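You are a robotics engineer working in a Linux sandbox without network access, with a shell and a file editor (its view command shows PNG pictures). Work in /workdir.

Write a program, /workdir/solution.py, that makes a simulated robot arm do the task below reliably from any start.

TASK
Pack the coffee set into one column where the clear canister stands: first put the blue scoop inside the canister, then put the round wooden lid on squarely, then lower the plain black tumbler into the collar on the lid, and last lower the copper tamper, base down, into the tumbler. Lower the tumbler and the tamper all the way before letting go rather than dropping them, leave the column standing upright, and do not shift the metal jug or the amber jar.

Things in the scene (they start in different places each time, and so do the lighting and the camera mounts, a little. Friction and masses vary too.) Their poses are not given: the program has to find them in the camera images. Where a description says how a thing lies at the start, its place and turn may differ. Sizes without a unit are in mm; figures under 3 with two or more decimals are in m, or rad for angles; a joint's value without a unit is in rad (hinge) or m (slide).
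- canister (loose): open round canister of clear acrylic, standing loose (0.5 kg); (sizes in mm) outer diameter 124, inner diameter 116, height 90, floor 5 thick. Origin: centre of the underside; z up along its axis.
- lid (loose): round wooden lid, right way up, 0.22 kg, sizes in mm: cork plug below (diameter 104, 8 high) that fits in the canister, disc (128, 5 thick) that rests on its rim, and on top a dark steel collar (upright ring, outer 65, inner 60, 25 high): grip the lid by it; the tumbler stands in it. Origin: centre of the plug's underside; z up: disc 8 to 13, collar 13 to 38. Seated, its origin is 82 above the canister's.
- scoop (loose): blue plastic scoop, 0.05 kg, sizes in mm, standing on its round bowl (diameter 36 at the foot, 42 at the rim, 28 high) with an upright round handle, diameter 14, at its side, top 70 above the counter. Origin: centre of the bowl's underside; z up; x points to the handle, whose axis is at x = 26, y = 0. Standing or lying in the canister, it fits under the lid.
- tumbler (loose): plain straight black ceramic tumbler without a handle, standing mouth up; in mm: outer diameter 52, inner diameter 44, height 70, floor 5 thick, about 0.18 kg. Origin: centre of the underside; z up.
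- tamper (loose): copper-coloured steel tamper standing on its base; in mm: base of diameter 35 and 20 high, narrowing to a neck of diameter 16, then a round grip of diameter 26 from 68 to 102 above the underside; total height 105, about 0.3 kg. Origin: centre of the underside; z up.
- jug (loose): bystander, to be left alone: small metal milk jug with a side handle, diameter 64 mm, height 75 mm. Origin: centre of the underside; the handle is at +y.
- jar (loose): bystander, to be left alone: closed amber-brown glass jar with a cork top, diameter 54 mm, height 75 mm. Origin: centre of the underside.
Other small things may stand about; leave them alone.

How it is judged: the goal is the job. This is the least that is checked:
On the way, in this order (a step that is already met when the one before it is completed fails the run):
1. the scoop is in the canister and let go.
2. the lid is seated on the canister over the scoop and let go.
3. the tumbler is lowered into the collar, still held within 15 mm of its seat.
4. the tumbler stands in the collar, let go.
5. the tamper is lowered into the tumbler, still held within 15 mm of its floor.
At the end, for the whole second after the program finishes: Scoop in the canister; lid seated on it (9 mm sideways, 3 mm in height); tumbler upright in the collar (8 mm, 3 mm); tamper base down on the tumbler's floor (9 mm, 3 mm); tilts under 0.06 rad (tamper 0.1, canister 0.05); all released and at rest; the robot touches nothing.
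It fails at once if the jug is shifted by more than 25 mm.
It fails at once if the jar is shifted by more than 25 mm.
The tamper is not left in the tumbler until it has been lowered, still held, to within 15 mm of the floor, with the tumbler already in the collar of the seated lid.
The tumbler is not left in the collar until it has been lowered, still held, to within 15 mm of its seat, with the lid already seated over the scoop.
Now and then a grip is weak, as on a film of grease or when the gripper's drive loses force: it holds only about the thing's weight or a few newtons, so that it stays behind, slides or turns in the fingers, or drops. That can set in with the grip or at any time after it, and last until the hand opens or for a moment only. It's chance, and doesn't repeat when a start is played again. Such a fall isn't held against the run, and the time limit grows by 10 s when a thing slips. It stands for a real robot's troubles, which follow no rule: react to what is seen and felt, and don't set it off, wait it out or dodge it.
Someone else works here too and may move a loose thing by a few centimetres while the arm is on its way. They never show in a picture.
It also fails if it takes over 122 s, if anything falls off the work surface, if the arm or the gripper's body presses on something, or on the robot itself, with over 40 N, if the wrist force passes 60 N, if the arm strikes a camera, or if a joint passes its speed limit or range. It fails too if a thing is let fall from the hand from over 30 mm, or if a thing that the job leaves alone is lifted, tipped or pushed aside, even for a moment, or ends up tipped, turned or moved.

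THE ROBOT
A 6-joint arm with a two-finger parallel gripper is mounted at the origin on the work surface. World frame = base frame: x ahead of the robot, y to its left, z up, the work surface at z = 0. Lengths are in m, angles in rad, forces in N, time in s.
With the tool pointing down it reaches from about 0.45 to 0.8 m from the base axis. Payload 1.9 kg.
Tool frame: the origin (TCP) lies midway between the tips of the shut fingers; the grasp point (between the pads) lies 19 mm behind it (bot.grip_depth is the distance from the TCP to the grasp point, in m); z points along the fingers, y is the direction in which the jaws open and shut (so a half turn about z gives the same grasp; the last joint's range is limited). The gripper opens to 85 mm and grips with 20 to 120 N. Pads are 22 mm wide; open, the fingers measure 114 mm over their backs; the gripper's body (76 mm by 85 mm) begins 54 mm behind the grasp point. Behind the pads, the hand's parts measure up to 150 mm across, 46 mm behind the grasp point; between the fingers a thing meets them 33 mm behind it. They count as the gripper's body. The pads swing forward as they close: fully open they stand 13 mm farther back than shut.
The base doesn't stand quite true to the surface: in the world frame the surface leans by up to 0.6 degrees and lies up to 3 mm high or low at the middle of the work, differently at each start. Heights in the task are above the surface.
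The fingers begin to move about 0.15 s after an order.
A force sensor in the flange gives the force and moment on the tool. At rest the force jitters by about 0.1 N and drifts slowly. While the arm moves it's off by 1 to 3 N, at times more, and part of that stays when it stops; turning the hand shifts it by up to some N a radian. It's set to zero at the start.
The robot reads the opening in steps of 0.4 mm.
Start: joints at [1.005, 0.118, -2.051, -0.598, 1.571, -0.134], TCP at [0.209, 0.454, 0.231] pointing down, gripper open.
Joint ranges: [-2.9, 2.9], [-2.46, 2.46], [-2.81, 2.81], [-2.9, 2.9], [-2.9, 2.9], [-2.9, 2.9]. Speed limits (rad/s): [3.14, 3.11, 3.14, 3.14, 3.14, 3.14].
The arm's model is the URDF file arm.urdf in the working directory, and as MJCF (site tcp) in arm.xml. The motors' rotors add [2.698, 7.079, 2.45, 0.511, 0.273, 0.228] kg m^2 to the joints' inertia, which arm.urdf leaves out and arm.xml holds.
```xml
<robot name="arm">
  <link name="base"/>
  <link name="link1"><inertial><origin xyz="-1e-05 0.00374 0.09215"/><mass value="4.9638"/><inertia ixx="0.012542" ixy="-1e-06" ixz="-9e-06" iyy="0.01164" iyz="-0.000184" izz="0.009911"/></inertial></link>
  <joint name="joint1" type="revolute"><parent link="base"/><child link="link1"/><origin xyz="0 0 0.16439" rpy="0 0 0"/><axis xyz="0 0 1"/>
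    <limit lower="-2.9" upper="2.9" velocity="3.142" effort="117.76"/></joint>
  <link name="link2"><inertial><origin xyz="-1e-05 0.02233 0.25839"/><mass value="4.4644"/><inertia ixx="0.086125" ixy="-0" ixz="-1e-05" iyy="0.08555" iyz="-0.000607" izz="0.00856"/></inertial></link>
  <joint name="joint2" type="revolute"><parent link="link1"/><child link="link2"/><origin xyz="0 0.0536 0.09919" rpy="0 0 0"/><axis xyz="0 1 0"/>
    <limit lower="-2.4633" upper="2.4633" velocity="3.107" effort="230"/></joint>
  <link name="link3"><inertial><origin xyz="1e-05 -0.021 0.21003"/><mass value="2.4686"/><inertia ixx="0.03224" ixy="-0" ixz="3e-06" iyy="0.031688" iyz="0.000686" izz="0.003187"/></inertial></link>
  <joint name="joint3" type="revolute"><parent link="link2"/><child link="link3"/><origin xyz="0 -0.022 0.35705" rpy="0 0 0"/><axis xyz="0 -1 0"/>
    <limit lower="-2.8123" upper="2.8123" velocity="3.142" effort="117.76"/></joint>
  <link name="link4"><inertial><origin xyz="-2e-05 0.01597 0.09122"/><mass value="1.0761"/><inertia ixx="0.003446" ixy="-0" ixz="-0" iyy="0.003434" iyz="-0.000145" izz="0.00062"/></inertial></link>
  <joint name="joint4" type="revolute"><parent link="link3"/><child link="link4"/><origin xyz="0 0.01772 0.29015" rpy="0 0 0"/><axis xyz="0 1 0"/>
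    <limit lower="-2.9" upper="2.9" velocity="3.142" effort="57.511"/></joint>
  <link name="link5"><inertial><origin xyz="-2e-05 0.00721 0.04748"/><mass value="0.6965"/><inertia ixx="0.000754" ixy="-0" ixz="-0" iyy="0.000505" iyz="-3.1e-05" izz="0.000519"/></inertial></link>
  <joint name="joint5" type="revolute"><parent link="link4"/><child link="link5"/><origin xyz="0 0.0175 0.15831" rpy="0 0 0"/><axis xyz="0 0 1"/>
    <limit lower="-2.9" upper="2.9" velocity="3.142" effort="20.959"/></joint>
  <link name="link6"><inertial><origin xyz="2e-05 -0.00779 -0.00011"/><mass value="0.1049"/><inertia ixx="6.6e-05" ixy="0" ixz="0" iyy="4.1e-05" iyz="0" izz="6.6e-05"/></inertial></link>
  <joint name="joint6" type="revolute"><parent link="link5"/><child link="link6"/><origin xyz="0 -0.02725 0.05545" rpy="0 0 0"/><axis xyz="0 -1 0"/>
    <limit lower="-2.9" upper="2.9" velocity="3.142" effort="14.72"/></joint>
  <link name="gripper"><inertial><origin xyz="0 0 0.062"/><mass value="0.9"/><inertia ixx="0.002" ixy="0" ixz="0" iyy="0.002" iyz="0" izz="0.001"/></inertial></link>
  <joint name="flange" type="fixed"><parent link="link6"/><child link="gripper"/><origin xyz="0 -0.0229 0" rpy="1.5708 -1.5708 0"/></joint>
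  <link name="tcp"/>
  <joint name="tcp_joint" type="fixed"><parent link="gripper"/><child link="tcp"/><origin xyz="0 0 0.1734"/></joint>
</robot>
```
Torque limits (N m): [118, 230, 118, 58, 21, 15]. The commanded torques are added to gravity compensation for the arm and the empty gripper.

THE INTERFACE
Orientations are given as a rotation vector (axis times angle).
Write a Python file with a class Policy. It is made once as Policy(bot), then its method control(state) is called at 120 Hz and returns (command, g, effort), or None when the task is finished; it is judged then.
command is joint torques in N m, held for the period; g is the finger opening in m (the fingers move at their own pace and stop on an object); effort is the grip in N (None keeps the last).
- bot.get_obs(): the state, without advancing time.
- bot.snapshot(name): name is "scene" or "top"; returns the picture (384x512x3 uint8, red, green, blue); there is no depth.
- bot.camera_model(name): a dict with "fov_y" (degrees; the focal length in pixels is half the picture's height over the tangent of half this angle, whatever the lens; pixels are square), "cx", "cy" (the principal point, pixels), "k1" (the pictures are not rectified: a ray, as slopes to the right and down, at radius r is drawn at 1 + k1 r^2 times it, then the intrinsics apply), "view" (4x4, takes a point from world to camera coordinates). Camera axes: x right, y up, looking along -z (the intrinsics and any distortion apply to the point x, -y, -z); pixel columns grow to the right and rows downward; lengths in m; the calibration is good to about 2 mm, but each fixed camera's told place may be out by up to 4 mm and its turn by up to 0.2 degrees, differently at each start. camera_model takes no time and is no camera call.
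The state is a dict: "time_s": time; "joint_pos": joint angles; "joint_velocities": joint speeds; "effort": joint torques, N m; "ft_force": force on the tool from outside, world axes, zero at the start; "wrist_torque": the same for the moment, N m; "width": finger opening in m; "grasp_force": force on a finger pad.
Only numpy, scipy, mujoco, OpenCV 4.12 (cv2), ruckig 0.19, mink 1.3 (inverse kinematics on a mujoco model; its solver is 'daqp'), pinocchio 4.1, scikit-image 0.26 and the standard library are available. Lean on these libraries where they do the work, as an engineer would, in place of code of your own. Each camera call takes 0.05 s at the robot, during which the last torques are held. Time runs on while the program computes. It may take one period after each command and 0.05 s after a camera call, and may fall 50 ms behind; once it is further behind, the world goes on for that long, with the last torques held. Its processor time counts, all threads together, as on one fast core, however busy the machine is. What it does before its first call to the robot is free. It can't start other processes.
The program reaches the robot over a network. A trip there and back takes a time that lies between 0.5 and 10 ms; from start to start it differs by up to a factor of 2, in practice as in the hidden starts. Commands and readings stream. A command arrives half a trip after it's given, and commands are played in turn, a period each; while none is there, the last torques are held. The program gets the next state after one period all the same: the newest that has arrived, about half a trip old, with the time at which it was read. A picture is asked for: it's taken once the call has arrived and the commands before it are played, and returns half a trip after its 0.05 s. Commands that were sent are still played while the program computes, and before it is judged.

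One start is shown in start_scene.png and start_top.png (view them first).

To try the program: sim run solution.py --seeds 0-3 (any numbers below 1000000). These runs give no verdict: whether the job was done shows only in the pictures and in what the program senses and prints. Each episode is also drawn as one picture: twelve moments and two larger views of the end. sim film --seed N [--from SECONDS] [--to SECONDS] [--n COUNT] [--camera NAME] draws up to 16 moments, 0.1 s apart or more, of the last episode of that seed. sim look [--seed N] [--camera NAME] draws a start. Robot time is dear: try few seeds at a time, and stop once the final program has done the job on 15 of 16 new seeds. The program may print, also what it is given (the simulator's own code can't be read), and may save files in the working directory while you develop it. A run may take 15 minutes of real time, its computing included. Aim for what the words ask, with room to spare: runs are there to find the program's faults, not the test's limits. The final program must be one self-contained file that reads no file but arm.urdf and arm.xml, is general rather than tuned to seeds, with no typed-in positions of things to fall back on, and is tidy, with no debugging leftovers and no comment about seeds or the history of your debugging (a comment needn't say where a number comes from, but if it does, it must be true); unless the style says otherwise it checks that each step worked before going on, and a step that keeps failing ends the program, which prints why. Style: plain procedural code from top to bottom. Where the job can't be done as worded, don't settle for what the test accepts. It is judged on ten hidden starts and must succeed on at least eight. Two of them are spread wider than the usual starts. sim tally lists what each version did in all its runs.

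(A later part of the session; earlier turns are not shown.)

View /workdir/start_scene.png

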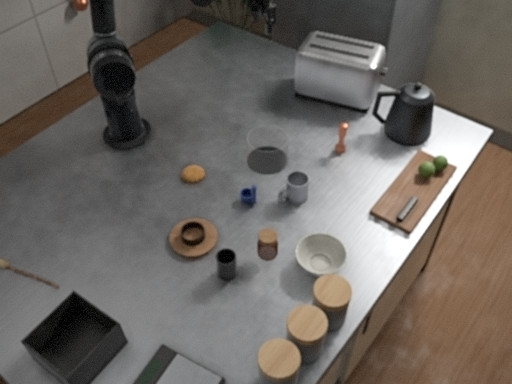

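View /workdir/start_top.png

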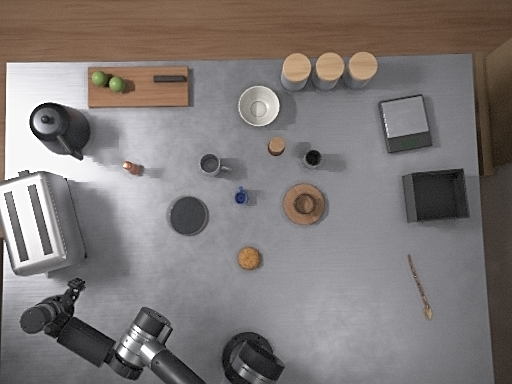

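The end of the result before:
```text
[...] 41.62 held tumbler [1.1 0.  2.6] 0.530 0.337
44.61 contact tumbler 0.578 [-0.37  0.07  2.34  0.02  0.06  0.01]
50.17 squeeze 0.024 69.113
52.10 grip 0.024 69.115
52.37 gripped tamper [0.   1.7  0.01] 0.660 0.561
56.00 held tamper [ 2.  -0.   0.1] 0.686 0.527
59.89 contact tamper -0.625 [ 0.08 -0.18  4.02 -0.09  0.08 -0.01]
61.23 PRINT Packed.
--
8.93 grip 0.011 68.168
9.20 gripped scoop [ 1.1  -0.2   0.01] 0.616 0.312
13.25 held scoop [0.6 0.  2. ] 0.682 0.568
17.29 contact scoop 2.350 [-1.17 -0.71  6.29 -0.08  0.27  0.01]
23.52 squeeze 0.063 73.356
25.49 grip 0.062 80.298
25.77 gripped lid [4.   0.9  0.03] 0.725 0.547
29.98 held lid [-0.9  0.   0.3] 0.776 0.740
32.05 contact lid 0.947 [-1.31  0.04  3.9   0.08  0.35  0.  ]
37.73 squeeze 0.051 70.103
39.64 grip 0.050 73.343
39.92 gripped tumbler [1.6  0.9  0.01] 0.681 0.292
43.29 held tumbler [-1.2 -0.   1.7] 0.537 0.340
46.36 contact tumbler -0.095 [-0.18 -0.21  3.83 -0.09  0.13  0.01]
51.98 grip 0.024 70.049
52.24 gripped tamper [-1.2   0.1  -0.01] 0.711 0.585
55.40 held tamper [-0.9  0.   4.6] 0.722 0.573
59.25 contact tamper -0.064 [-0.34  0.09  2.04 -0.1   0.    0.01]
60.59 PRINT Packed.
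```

```bash
cd /workdir; cat > dev/tr.py <<'E'
import pickle,sys,numpy as np
sys.path.insert(0,'.'); import solution as s
np.set_printoptions(precision=2,suppress=True,linewidth=200)
L=pickle.load(open('logs/%s.pkl'%sys.argv[1],'rb'))['st']
if len(sys.argv)==2:
    for i in range(60,len(L)-1):
        d=L[:,13:16][i]-L[i-60,13:16]
        if np.linalg.norm(d)>10 and np.linalg.norm(L[i,13:16])>=np.linalg.norm(L[i-30:i+30,13:16],axis=1).max(): print('%.2f'%L[i,0],d,L[i,19:])
else:
    a,b,k=float(sys.argv[2]),float(sys.argv[3]),int(sys.argv[4])
    for r in L[(L[:,0]>a)&(L[:,0]<b)][::k]:
        p=s.tool_pose(r[1:7]).p; print('%.2f'%r[0],p*1e3,(p-s.tool_pose(r[7:13]).p)*1e3,r[13:16],r[16:19],'%.1f %.1f'%(r[19]*1e3,r[20]))
E
python dev/tr.py 00086; python dev/tr.py 10207 7.4 9 6; python dev/tr.py 13463 23 24.4 6;python dev/tr.py 00086 20.5 25 8;python dev/tr.py 00086 30.9 32 3; sim film --seed 5 --from 23.5 --to 25 --n 8
```

```text
6.42 [-1.53 -0.32 11.74] [ 0.01 68.21  0.  ]
7.16 [  1.39   1.26 -10.86] [ 0.01 68.22  0.  ]
22.07 [-15.69  -5.28  43.14] [ 0.06 40.34  0.  ]
22.64 [  2.48  -0.07 -14.71] [0.08 0.   0.09]
24.03 [-15.09  -8.05  55.17] [ 0.06 65.21  0.  ]
24.75 [  7.54   5.11 -40.77] [ 0.06 76.51  0.  ]
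36.88 [-1.89 -0.19 24.05] [ 0.05 69.6   0.  ]
38.77 [-5.31  2.01 31.13] [ 0.05 70.96  0.  ]
39.46 [  6.76   1.77 -29.95] [ 0.05 72.69  0.  ]
51.78 [-0.56 -0.07 14.62] [ 0.02 71.04  0.  ]
53.72 [-1.29  0.82 14.3 ] [ 0.02 70.93  0.  ]
7.41 [474.73 -11.3   53.37] [ 0.02 -0.08  0.01] [-0.02 -0.07 -1.06] [-0.01  0.03 -0.  ] 44.0 0.0
7.46 [474.81 -11.32  50.9 ] [ 0.08 -0.11  0.04] [-0.49 -0.34 -0.63] [-0.02  0.03  0.01] 44.0 0.0
7.51 [474.89 -11.33  48.45] [ 0.13 -0.14  0.05] [ 0.57 -0.58 -1.36] [-0.    0.02 -0.  ] 44.0 0.0
7.56 [474.95 -11.34  46.48] [ 0.17 -0.16  0.05] [ 0.55 -0.73 -1.08] [-0.02  0.01 -0.  ] 44.0 0.0
7.61 [475.   -11.35  45.45] [ 0.21 -0.18  0.08] [ 0.21 -0.59 -0.62] [-0.01  0.   -0.01] 44.0 0.0
7.66 [475.05 -11.35  45.26] [ 0.25 -0.18  0.13] [ 0.37 -0.62 -0.34] [-0.01  0.   -0.01] 44.0 0.0
7.71 [475.04 -11.36  45.26] [ 0.25 -0.18  0.14] [ 0.2  -0.5  -0.08] [-0.01  0.02 -0.01] 44.0 0.0
7.76 [475.05 -11.36  45.26] [ 0.25 -0.19  0.14] [ 0.3  -0.59 -0.13] [-0.01  0.01  0.  ] 44.0 0.0
7.81 [475.05 -11.36  45.26] [ 0.26 -0.19  0.14] [-0.02 -0.61 -0.19] [-0.02  0.    0.  ] 44.0 0.0
7.86 [475.05 -11.33  45.26] [ 0.26 -0.15  0.14] [ 0.11 -0.62 -0.29] [-0.03 -0.   -0.01] 41.7 0.0
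7.91 [475.05 -11.21  45.26] [ 0.26 -0.03  0.14] [ 0.38 -0.62 -0.32] [-0.01  0.01 -0.01] 34.6 0.0
7.96 [475.06 -11.16  45.26] [0.26 0.01 0.14] [ 0.35 -0.77 -0.43] [-0.02 -0.    0.01] 27.1 0.0
8.01 [475.05 -11.14  45.26] [0.26 0.04 0.14] [ 0.3  -0.64 -0.36] [0.   0.01 0.  ] 19.7 0.0
8.06 [475.15 -11.14  45.36] [0.35 0.03 0.24] [-0.37 -0.29  8.39] [ 0.06  0.34 -0.01] 12.2 42.1
8.11 [475.2  -11.16  45.42] [0.41 0.01 0.3 ] [-0.2  -1.23 10.8 ] [-0.08  0.24 -0.01] 11.4 68.2
8.16 [475.21 -11.17  45.43] [0.42 0.01 0.31] [-0.47 -1.16 10.32] [-0.11  0.22 -0.01] 11.4 68.2
8.42 [474.68 -11.07  45.08] [-0.11  0.1  -0.04] [ 0.14 -1.1  -0.52] [-0.04 -0.   -0.  ] 13.8 1.8
8.47 [474.63 -11.06  45.06] [-0.16  0.12 -0.11] [ 0.11 -0.78 -0.25] [-0.01  0.   -0.02] 13.8 1.4
8.52 [474.76 -11.08  45.61] [-0.03  0.09 -0.24] [ 0.63 -0.55 -1.22] [-0.02 -0.   -0.01] 13.8 1.4
8.57 [474.87 -11.1   47.82] [ 0.07  0.07 -0.22] [ 0.77 -0.13 -1.99] [-0.01  0.02  0.01] 13.8 1.3
8.62 [474.75 -11.08  51.89] [-0.04  0.09 -0.22] [-0.14 -0.22 -1.64] [-0.03 -0.   -0.  ] 13.8 1.1
8.67 [474.46 -11.03  57.68] [-0.33  0.14 -0.32] [-0.24 -0.19 -0.66] [-0.02  0.01  0.  ] 13.8 0.7
8.72 [474.38 -11.02  64.81] [-0.42  0.16 -0.32] [-0.41 -0.31 -1.81] [-0.01  0.01 -0.  ] 13.8 1.0
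8.77 [474.42 -11.02  72.32] [-0.38  0.15 -0.31] [-0.38  0.19 -1.03] [-0.02  0.01  0.  ] 9.0 0.0
8.82 [474.51 -11.03  79.38] [-0.28  0.14 -0.95] [ 0.13 -0.35 -0.03] [-0.03  0.02 -0.  ] 1.2 0.0
8.87 [474.55 -11.03  83.1 ] [-0.24  0.14 -0.04] [-0.51 -0.61  0.26] [-0.02  0.02 -0.01] 0.0 0.0
8.92 [474.52 -11.03  83.4 ] [-0.02 -0.    0.02] [ 0.35 -0.38 -0.39] [-0.02 -0.02 -0.  ] 0.0 0.0
8.97 [474.51 -11.03  83.38] [-0.03 -0.    0.  ] [ 0.3  -0.38 -0.66] [-0.01 -0.   -0.01] 0.0 0.0
23.01 [581.63 249.45  14.66] [ 0.02  0.04 -0.16] [-2.   -6.19 -0.12] [-0.39  0.13 -0.17] 84.9 0.0
23.06 [581.64 249.44  14.67] [ 0.03  0.03 -0.15] [-1.91 -6.34  0.12] [-0.41  0.13 -0.18] 84.9 0.0
23.11 [581.63 249.44  14.66] [ 0.02  0.03 -0.16] [-1.78 -6.39 -0.17] [-0.39  0.15 -0.16] 84.9 0.0
23.16 [581.64 249.45  14.67] [ 0.03  0.03 -0.15] [-2.17 -6.26 -0.13] [-0.4   0.13 -0.16] 84.9 0.0
23.21 [581.63 249.44  14.66] [ 0.02  0.03 -0.16] [-2.01 -6.22 -0.26] [-0.39  0.13 -0.16] 81.7 0.0
23.26 [581.64 249.45  14.67] [ 0.03  0.04 -0.15] [-2.23 -6.22 -0.12] [-0.4   0.13 -0.18] 75.1 0.0
23.31 [581.65 249.48  14.7 ] [ 0.04  0.07 -0.12] [-2.84 -5.77  0.17] [-0.33  0.15 -0.18] 68.0 0.1
23.36 [582.11 249.52  15.38] [0.5  0.11 0.56] [-1.37 -7.87 33.47] [-0.72 -0.19 -0.18] 63.3 74.2
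23.41 [582.11 249.52  15.44] [0.5  0.11 0.62] [-1.12 -6.56 22.4 ] [-0.52 -0.05 -0.17] 63.3 72.6
23.46 [582.12 249.51  15.44] [0.51 0.1  0.62] [-1.21 -6.78 22.82] [-0.55 -0.09 -0.17] 63.3 72.6
23.72 [578.01 248.3   11.84] [-3.6  -1.11 -2.98] [-3.16 -6.37 -1.3 ] [-0.28  0.17 -0.18] 63.3 9.4
23.77 [578.48 248.42  12.26] [-3.13 -0.99 -2.81] [-2.13 -6.95 -1.46] [-0.44  0.15 -0.15] 63.3 9.1
23.82 [578.76 248.51  13.64] [-2.85 -0.9  -2.78] [-2.47 -7.05 -2.5 ] [-0.47  0.15 -0.16] 63.3 8.7
23.87 [579.23 248.65  17.13] [-2.38 -0.76 -2.41] [-2.93 -6.31 -1.83] [-0.44  0.15 -0.17] 63.3 7.8
23.92 [579.87 248.85  22.68] [-1.74 -0.56 -1.86] [-2.71 -5.92 -1.18] [-0.46  0.16 -0.17] 63.3 6.3
23.97 [580.48 249.03  29.87] [-1.13 -0.38 -1.3 ] [-3.38 -6.79 -0.53] [-0.45  0.18 -0.17] 63.3 5.8
24.02 [580.88 249.17  37.69] [-0.73 -0.24 -0.9 ] [-2.89 -7.07  0.87] [-0.39  0.15 -0.17] 59.0 0.0
24.07 [581.21 249.28  45.5 ] [-0.39 -0.13 -0.58] [-2.34 -6.73 -0.72] [-0.42  0.17 -0.18] 51.5 0.0
24.12 [581.89 249.48  53.56] [ 0.28  0.07 -0.02] [-1.84 -8.15  0.12] [-0.42  0.15 -0.21] 44.0 0.0
24.17 [582.26 249.58  61.41] [0.65 0.17 0.33] [-2.5  -6.78  0.39] [-0.4   0.13 -0.17] 36.2 0.0
24.22 [582.36 249.64  68.56] [ 0.75  0.23 -0.2 ] [-2.96 -5.95  3.2 ] [-0.36  0.14 -0.18] 28.3 0.0
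24.27 [582.17 249.56  70.24] [-0.1  -0.04 -0.09] [-2.24 -6.61 -1.17] [-0.39  0.14 -0.15] 20.0 0.0
24.32 [582.19 249.58  70.29] [-0.08 -0.02 -0.05] [-2.24 -6.25 -0.92] [-0.37  0.15 -0.18] 12.2 0.0
24.37 [582.2  249.58  70.31] [-0.06 -0.02 -0.02] [-2.28 -6.67 -0.52] [-0.37  0.15 -0.18] 3.9 0.0
20.60 [374.32 247.61  50.45] [0.01 0.45 0.17] [-2.17 -0.22 -0.21] [-0.02  0.01  0.01] 84.9 0.0
20.77 [374.33 247.61  50.46] [0.01 0.45 0.18] [-1.71 -0.66  0.1 ] [-0.    0.01  0.01] 84.9 0.0
20.83 [374.32 247.6   50.45] [0.01 0.45 0.19] [-1.95 -0.97 -0.03] [-0.01  0.01 -0.  ] 84.9 0.0
20.90 [374.22 247.56  49.63] [-0.09  0.41  0.06] [-2.12 -1.78 -0.2 ] [-0.    0.01  0.  ] 84.9 0.0
20.97 [374.22 247.56  47.27] [-0.1   0.39 -0.03] [-1.8  -0.9   0.34] [-0.01  0.01  0.01] 84.9 0.0
21.03 [374.17 247.53  43.96] [-0.14  0.36 -0.07] [-2.22 -0.86 -0.09] [-0.01  0.03  0.01] 84.9 0.0
21.10 [374.27 247.48  40.7 ] [-0.04  0.29  0.  ] [-1.85 -1.22  0.1 ] [-0.01  0.01 -0.  ] 84.9 0.0
21.17 [374.34 247.36  37.37] [0.04 0.16 0.02] [-1.67 -0.99 -0.48] [-0.02 -0.   -0.01] 84.9 0.0
21.23 [374.3  247.29  34.02] [ 0.    0.07 -0.  ] [-2.56 -0.78 -0.14] [-0.01  0.   -0.  ] 84.9 0.0
21.30 [374.15 247.22  30.64] [-0.14 -0.01 -0.05] [-1.87 -0.49  0.4 ] [-0.01 -0.    0.01] 84.9 0.0
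21.37 [373.93 247.11  27.23] [-0.36 -0.12 -0.13] [-1.91 -1.22  0.28] [ 0.01 -0.    0.01] 84.9 0.0
21.43 [373.64 246.98  23.78] [-0.64 -0.27 -0.25] [-2.13 -1.03  0.42] [-0.01  0.01 -0.01] 84.9 0.0
21.50 [373.67 246.99  20.48] [-0.61 -0.27 -0.22] [-2.73 -0.76  0.13] [0.   0.02 0.01] 84.9 0.0
21.57 [373.83 247.06  17.21] [-0.45 -0.21 -0.15] [-2.02 -1.53  0.35] [ 0.01 -0.01 -0.  ] 84.9 0.0
21.63 [373.96 247.13  14.46] [-0.31 -0.15 -0.14] [-1.83 -1.33 -0.07] [-0.    0.01  0.02] 84.9 0.0
21.70 [374.07 247.18  13.31] [-0.2  -0.11 -0.08] [-2.3  -1.18  0.18] [ 0.    0.01 -0.  ] 84.9 0.0
21.77 [374.07 247.18  13.22] [-0.2  -0.11 -0.06] [-2.48 -0.91  0.41] [0.   0.   0.01] 84.9 0.0
21.83 [374.08 247.18  13.23] [-0.19 -0.11 -0.05] [-2.31 -0.94  0.59] [-0.01  0.01 -0.  ] 84.9 0.0
21.90 [374.07 247.18  13.23] [-0.2  -0.11 -0.05] [-1.99 -0.61  0.38] [-0.01  0.01 -0.  ] 84.9 0.0
21.97 [374.07 247.18  13.23] [-0.2  -0.11 -0.05] [-2.3  -0.79  0.19] [-0.01  0.02  0.01] 78.2 0.0
22.03 [374.16 247.14  13.27] [-0.11 -0.15 -0.01] [-0.39 -1.86  1.96] [-0.23 -0.24  0.02] 69.2 0.7
22.10 [374.82 247.54  14.05] [0.55 0.25 0.77] [-8.82 -3.3  19.76] [-0.33  1.34  0.01] 63.7 71.6
22.17 [374.9  247.57  14.11] [0.63 0.28 0.83] [-4.89 -1.53 15.62] [0.03 0.71 0.01] 63.7 73.1
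22.23 [374.9  247.57  14.11] [0.63 0.29 0.83] [-4.99 -1.55 15.42] [0.03 0.72 0.  ] 63.7 73.1
22.30 [374.9  247.58  14.11] [0.63 0.29 0.84] [-5.13 -1.38 15.59] [0.04 0.7  0.01] 63.7 73.1
22.37 [374.74 247.47  13.91] [0.47 0.18 0.63] [-2.36 -0.88 -0.56] [-0.04  0.04 -0.  ] 71.5 0.0
22.43 [374.75 247.48  13.92] [0.48 0.19 0.65] [-2.18 -1.01  0.05] [-0.    0.02 -0.  ] 80.6 0.0
22.50 [374.76 247.48  13.93] [0.49 0.19 0.65] [-2.36 -0.77  0.19] [-0.    0.    0.01] 84.9 0.0
22.57 [374.74 247.47  13.91] [0.47 0.18 0.63] [-2.12 -0.61  0.17] [-0.   -0.01  0.02] 84.9 0.0
22.63 [374.51 247.36  13.66] [0.24 0.07 0.38] [-2.5  -1.16  0.29] [-0.01  0.01  0.01] 84.9 0.0
22.70 [374.34 247.27  13.47] [ 0.07 -0.01  0.19] [-1.91 -1.72  0.15] [-0. -0. -0.] 84.9 0.0
22.77 [374.26 247.24  13.4 ] [-0.01 -0.04  0.12] [-1.32 -0.76  1.06] [-0.01  0.   -0.01] 84.9 0.0
22.83 [374.22 247.22  13.35] [-0.06 -0.05  0.07] [-0.24  0.18  0.57] [-0.02  0.   -0.  ] 84.9 0.0
22.90 [374.19 247.21  13.32] [-0.09 -0.05  0.04] [1.   0.09 0.46] [-0.   -0.01 -0.01] 84.9 0.0
22.97 [374.27 247.25  13.33] [-0.01  0.01  0.05] [1.27 1.33 0.61] [-0.01 -0.01 -0.01] 84.9 0.0
23.03 [374.31 247.27  13.33] [0.02 0.03 0.05] [ 1.51  1.88 -0.23] [ 0.01 -0.01  0.  ] 84.9 0.0
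23.10 [374.31 247.27  13.32] [0.02 0.05 0.04] [ 1.12  2.64 -1.59] [ 0.02 -0.01 -0.03] 84.9 0.0
23.17 [374.31 247.26  13.31] [0.01 0.05 0.04] [ 3.34  2.38 -0.23] [ 0.01 -0.01 -0.03] 84.9 0.0
23.23 [374.29 247.26  13.3 ] [-0.    0.06  0.02] [2.99 3.64 0.35] [ 0.02 -0.02 -0.05] 84.9 0.0
23.30 [374.3  247.26  13.3 ] [-0.01  0.07  0.03] [3.09 5.19 1.09] [ 0.03 -0.   -0.06] 84.9 0.0
23.37 [374.29 247.26  13.3 ] [-0.01  0.08  0.03] [2.52 4.9  0.2 ] [ 0.03 -0.02 -0.07] 84.9 0.0
23.43 [374.29 247.26  13.3 ] [-0.02  0.09  0.02] [3.15 7.55 0.07] [ 0.02 -0.02 -0.08] 84.9 0.0
23.50 [374.29 247.26  13.3 ] [-0.02  0.1   0.02] [ 2.77  6.76 -0.66] [ 0.05 -0.01 -0.09] 84.9 0.0
23.57 [374.3  247.26  13.31] [-0.02  0.1   0.03] [ 1.95  8.06 -0.16] [ 0.04 -0.02 -0.1 ] 84.9 0.0
23.63 [374.29 247.26  13.3 ] [-0.02  0.11  0.02] [ 2.38  7.71 -0.15] [ 0.04 -0.01 -0.11] 84.9 0.0
23.70 [374.29 247.27  13.3 ] [-0.02  0.11  0.02] [ 2.88  8.17 -0.18] [ 0.03 -0.03 -0.13] 84.9 0.0
23.77 [374.3  247.26  13.3 ] [-0.02  0.11  0.02] [3.21 8.05 0.06] [ 0.03 -0.01 -0.11] 84.9 0.0
23.83 [374.3  247.26  13.3 ] [-0.02  0.11  0.03] [3.03 7.65 0.17] [ 0.03 -0.01 -0.1 ] 84.9 0.0
23.90 [374.29 247.26  13.3 ] [-0.02  0.11  0.02] [3.06 7.84 0.04] [ 0.05 -0.02 -0.12] 80.6 0.0
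23.97 [374.3  247.26  13.3 ] [-0.02  0.11  0.03] [3.18 8.38 0.19] [ 0.03 -0.02 -0.11] 71.5 0.0
24.03 [374.61 247.37  13.72] [0.3  0.22 0.44] [-12.    -0.52  54.69] [-2.08  3.38 -0.24] 62.5 65.2
24.10 [374.83 247.49  13.82] [0.51 0.34 0.54] [-8.27  1.65 37.83] [-1.65  2.5  -0.1 ] 62.5 70.0
24.27 [374.83 247.49  13.83] [0.51 0.34 0.55] [-8.14  1.98 37.9 ] [-1.63  2.5  -0.09] 62.5 70.0
24.44 [374.82 247.48  13.84] [0.51 0.33 0.47] [-7.25  2.39 33.5 ] [-1.56  2.36 -0.09] 62.5 69.8
24.51 [374.3  247.27  14.26] [-0.02  0.11 -0.6 ] [ 3.09  8.   -4.46] [ 0.02  0.03 -0.1 ] 62.1 76.5
24.57 [373.61 246.94  17.6 ] [-0.7  -0.21 -1.85] [ 2.58  7.57 -4.2 ] [ 0.02 -0.02 -0.11] 62.1 76.5
24.64 [373.63 246.95  25.49] [-0.69 -0.2  -1.79] [ 2.91  8.3  -4.02] [ 0.02 -0.02 -0.11] 62.1 76.5
24.71 [373.89 247.07  35.77] [-0.43 -0.08 -1.26] [ 2.7   9.19 -2.64] [ 0.04 -0.01 -0.09] 62.1 76.5
24.77 [374.07 247.16  46.17] [-0.24  0.01 -0.86] [ 4.19  8.41 -3.45] [ 0.03 -0.03 -0.1 ] 62.1 76.5
24.84 [373.78 247.02  56.27] [-0.54 -0.13 -0.77] [ 2.23  7.99 -2.52] [ 0.02 -0.02 -0.09] 62.1 76.5
24.91 [373.71 246.99  66.39] [-0.61 -0.17 -0.63] [ 2.82  7.95 -3.35] [ 0.04 -0.02 -0.12] 62.1 76.5
24.98 [373.81 247.04  76.55] [-0.51 -0.11 -0.48] [ 3.2   6.78 -3.68] [ 0.03 -0.01 -0.1 ] 62.1 76.5
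30.91 [ 530.7  -277.79   95.86] [-0.03 -0.22  0.07] [-0.89 -0.24 -2.16] [-0.01  0.01  0.01] 62.1 76.5
30.93 [ 530.71 -277.79   95.86] [-0.02 -0.22  0.07] [-1.02 -0.21 -2.  ] [-0.01  0.01 -0.  ] 62.1 76.5
30.96 [ 530.71 -277.79   95.86] [-0.02 -0.21  0.07] [-1.05 -0.21 -2.2 ] [ 0. -0.  0.] 62.1 76.5
30.98 [ 530.71 -277.79   95.87] [-0.02 -0.21  0.08] [-1.01 -0.38 -2.06] [0.   0.02 0.02] 62.1 76.5
31.01 [ 530.71 -277.79   95.87] [-0.02 -0.22  0.12] [-1.27 -0.24 -1.98] [ 0.01  0.   -0.  ] 62.1 76.5
31.03 [ 530.7  -277.79   95.8 ] [-0.02 -0.21  0.14] [-1.28 -0.34 -1.97] [-0.01  0.02 -0.01] 62.1 76.5
31.06 [ 530.73 -277.79   95.65] [-0.   -0.22  0.13] [-1.35 -0.17 -1.95] [0.02 0.01 0.01] 62.1 76.5
31.08 [ 530.76 -277.82   95.46] [ 0.03 -0.24  0.13] [-1.02  0.36 -0.96] [-0.01  0.01  0.02] 62.1 76.7
31.11 [ 530.81 -277.85   95.27] [ 0.09 -0.28  0.19] [-1.76  0.78  0.82] [-0.02  0.04  0.01] 62.1 76.9
31.13 [ 530.95 -277.9    95.17] [0. 0. 0.] [-2.61  0.55  3.29] [-0.13  0.11 -0.03] 62.1 77.2
31.16 [ 531.02 -277.92   95.17] [ 0.07 -0.02  0.  ] [-2.58  0.19  1.35] [-0.08  0.11 -0.01] 62.1 76.9
31.18 [ 531.01 -277.92   95.15] [ 0.06 -0.02 -0.01] [-1.77  0.13  2.01] [-0.17 -0.01 -0.02] 62.1 76.9
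31.21 [ 531.03 -277.93   95.17] [ 0.08 -0.03  0.01] [-1.94  0.29  1.81] [-0.13  0.01 -0.01] 62.1 76.9
31.23 [ 531.02 -277.93   95.18] [ 0.07 -0.03  0.01] [-2.23 -0.13  1.7 ] [-0.14  0.03 -0.01] 62.1 77.0
31.26 [ 531.03 -277.93   95.17] [ 0.08 -0.03  0.01] [-2.12 -0.08  2.  ] [-0.14  0.02 -0.01] 62.1 77.0
31.28 [ 531.02 -277.93   95.17] [ 0.07 -0.03  0.01] [-2.09 -0.3   1.89] [-0.16  0.04 -0.  ] 62.1 76.9
31.31 [ 531.03 -277.93   95.18] [ 0.08 -0.03  0.01] [-2.09 -0.22  1.85] [-0.15  0.02 -0.  ] 62.1 76.9
31.33 [ 531.02 -277.93   95.17] [ 0.07 -0.03  0.  ] [-1.9   0.14  1.46] [-0.16  0.03 -0.02] 62.1 76.9
31.36 [ 530.97 -277.89   95.08] [ 0.02  0.   -0.08] [-1.95 -0.65 -1.29] [-0.03  0.04  0.  ] 63.7 21.8
31.38 [ 531.03 -277.92   95.17] [ 0.08 -0.02  0.01] [-1.21 -0.68  0.92] [ 0. -0.  0.] 66.8 0.0
31.41 [ 531.   -277.9    95.12] [ 0.05 -0.   -0.05] [-1.21 -0.6   0.15] [0.   0.03 0.01] 70.3 0.0
31.43 [ 531.02 -277.91   95.15] [ 0.07 -0.01 -0.01] [-1.37 -0.51  0.79] [-0.02 -0.01  0.01] 73.5 0.0
31.46 [ 531.01 -277.91   95.13] [ 0.06 -0.01 -0.03] [-1.41 -0.03  0.51] [-0.    0.01  0.01] 77.0 0.0
31.48 [ 531.02 -277.91   95.15] [ 0.07 -0.01 -0.02] [-1.47 -0.05  0.7 ] [-0.01  0.    0.02] 80.2 0.0
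31.51 [ 531.01 -277.9    95.13] [ 0.06 -0.01 -0.03] [-1.64 -0.37  0.35] [0.01 0.01 0.01] 81.0 0.0
31.53 [ 531.02 -277.91   95.15] [ 0.07 -0.01 -0.01] [-1.47 -0.36  0.23] [-0.    0.    0.01] 81.0 0.0
31.56 [ 531.01 -277.91   95.13] [ 0.06 -0.01 -0.03] [-1.18 -0.47  0.52] [-0.    0.02  0.01] 81.0 0.0
31.58 [ 531.01 -277.91   95.14] [ 0.06 -0.01 -0.03] [-1.52 -0.54  0.22] [-0.01  0.01  0.  ] 81.0 0.0
31.61 [ 531.01 -277.91   95.14] [ 0.06 -0.01 -0.05] [-1.67 -0.72  0.42] [0.   0.01 0.  ] 81.0 0.0
31.63 [ 531.01 -277.91   95.16] [ 0.06 -0.01 -0.16] [-1.44 -0.26 -0.08] [ 0.    0.   -0.01] 81.0 0.0
31.66 [ 531.08 -277.96   95.51] [ 0.13 -0.06 -0.19] [-1.19 -0.82 -0.86] [-0.01  0.    0.03] 81.0 0.0
31.68 [ 531.13 -277.99   96.23] [ 0.18 -0.1  -0.18] [-1.65 -0.63 -1.42] [-0.02  0.01  0.01] 81.0 0.0
31.71 [ 531.16 -278.02   97.43] [ 0.21 -0.13 -0.16] [-2.05 -0.52 -1.23] [-0.01  0.01  0.01] 81.0 0.0
31.73 [ 531.17 -278.02   99.09] [ 0.22 -0.12 -0.14] [-2.48 -1.12 -0.09] [-0.02  0.01 -0.01] 81.0 0.0
31.76 [ 531.18 -278.03  101.22] [ 0.23 -0.13 -0.11] [-1.26 -0.43 -0.68] [-0.01  0.01  0.  ] 81.0 0.0
31.78 [ 531.19 -278.02  103.83] [ 0.24 -0.12 -0.09] [-1.39 -0.77 -0.53] [-0.01  0.01  0.01] 81.0 0.0
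31.81 [ 531.19 -278.03  106.89] [ 0.24 -0.13 -0.05] [-2.51 -0.92 -0.92] [-0.    0.01 -0.01] 81.0 0.0
31.83 [ 531.2  -278.03  110.3 ] [ 0.25 -0.13 -0.02] [-1.3  -0.2  -0.12] [-0.01  0.01  0.  ] 81.0 0.0
31.86 [ 531.2  -278.04  113.94] [ 0.25 -0.15  0.01] [-2.28 -1.26 -0.02] [-0.01  0.03  0.  ] 81.0 0.0
31.88 [ 531.2  -278.03  117.68] [ 0.25 -0.13  0.02] [-1.27 -0.96 -0.22] [-0.01  0.02  0.01] 81.0 0.0
31.91 [ 531.18 -278.02  121.42] [ 0.23 -0.12  0.  ] [-0.81 -0.39 -0.49] [-0.01  0.02  0.01] 81.0 0.0
31.93 [ 531.16 -278.01  125.14] [ 0.21 -0.11 -0.03] [-1.63 -0.26 -0.25] [-0.02  0.01  0.02] 81.0 0.0
31.96 [ 531.14 -278.    128.83] [ 0.19 -0.1  -0.01] [-1.66 -0.15  0.05] [0.01 0.   0.  ] 81.0 0.0
31.98 [ 531.12 -277.98  132.33] [ 0.17 -0.08 -0.01] [-1.62 -0.44 -0.07] [0.   0.   0.01] 81.0 0.0
picture: /workdir/pics/part_0_5.png
```

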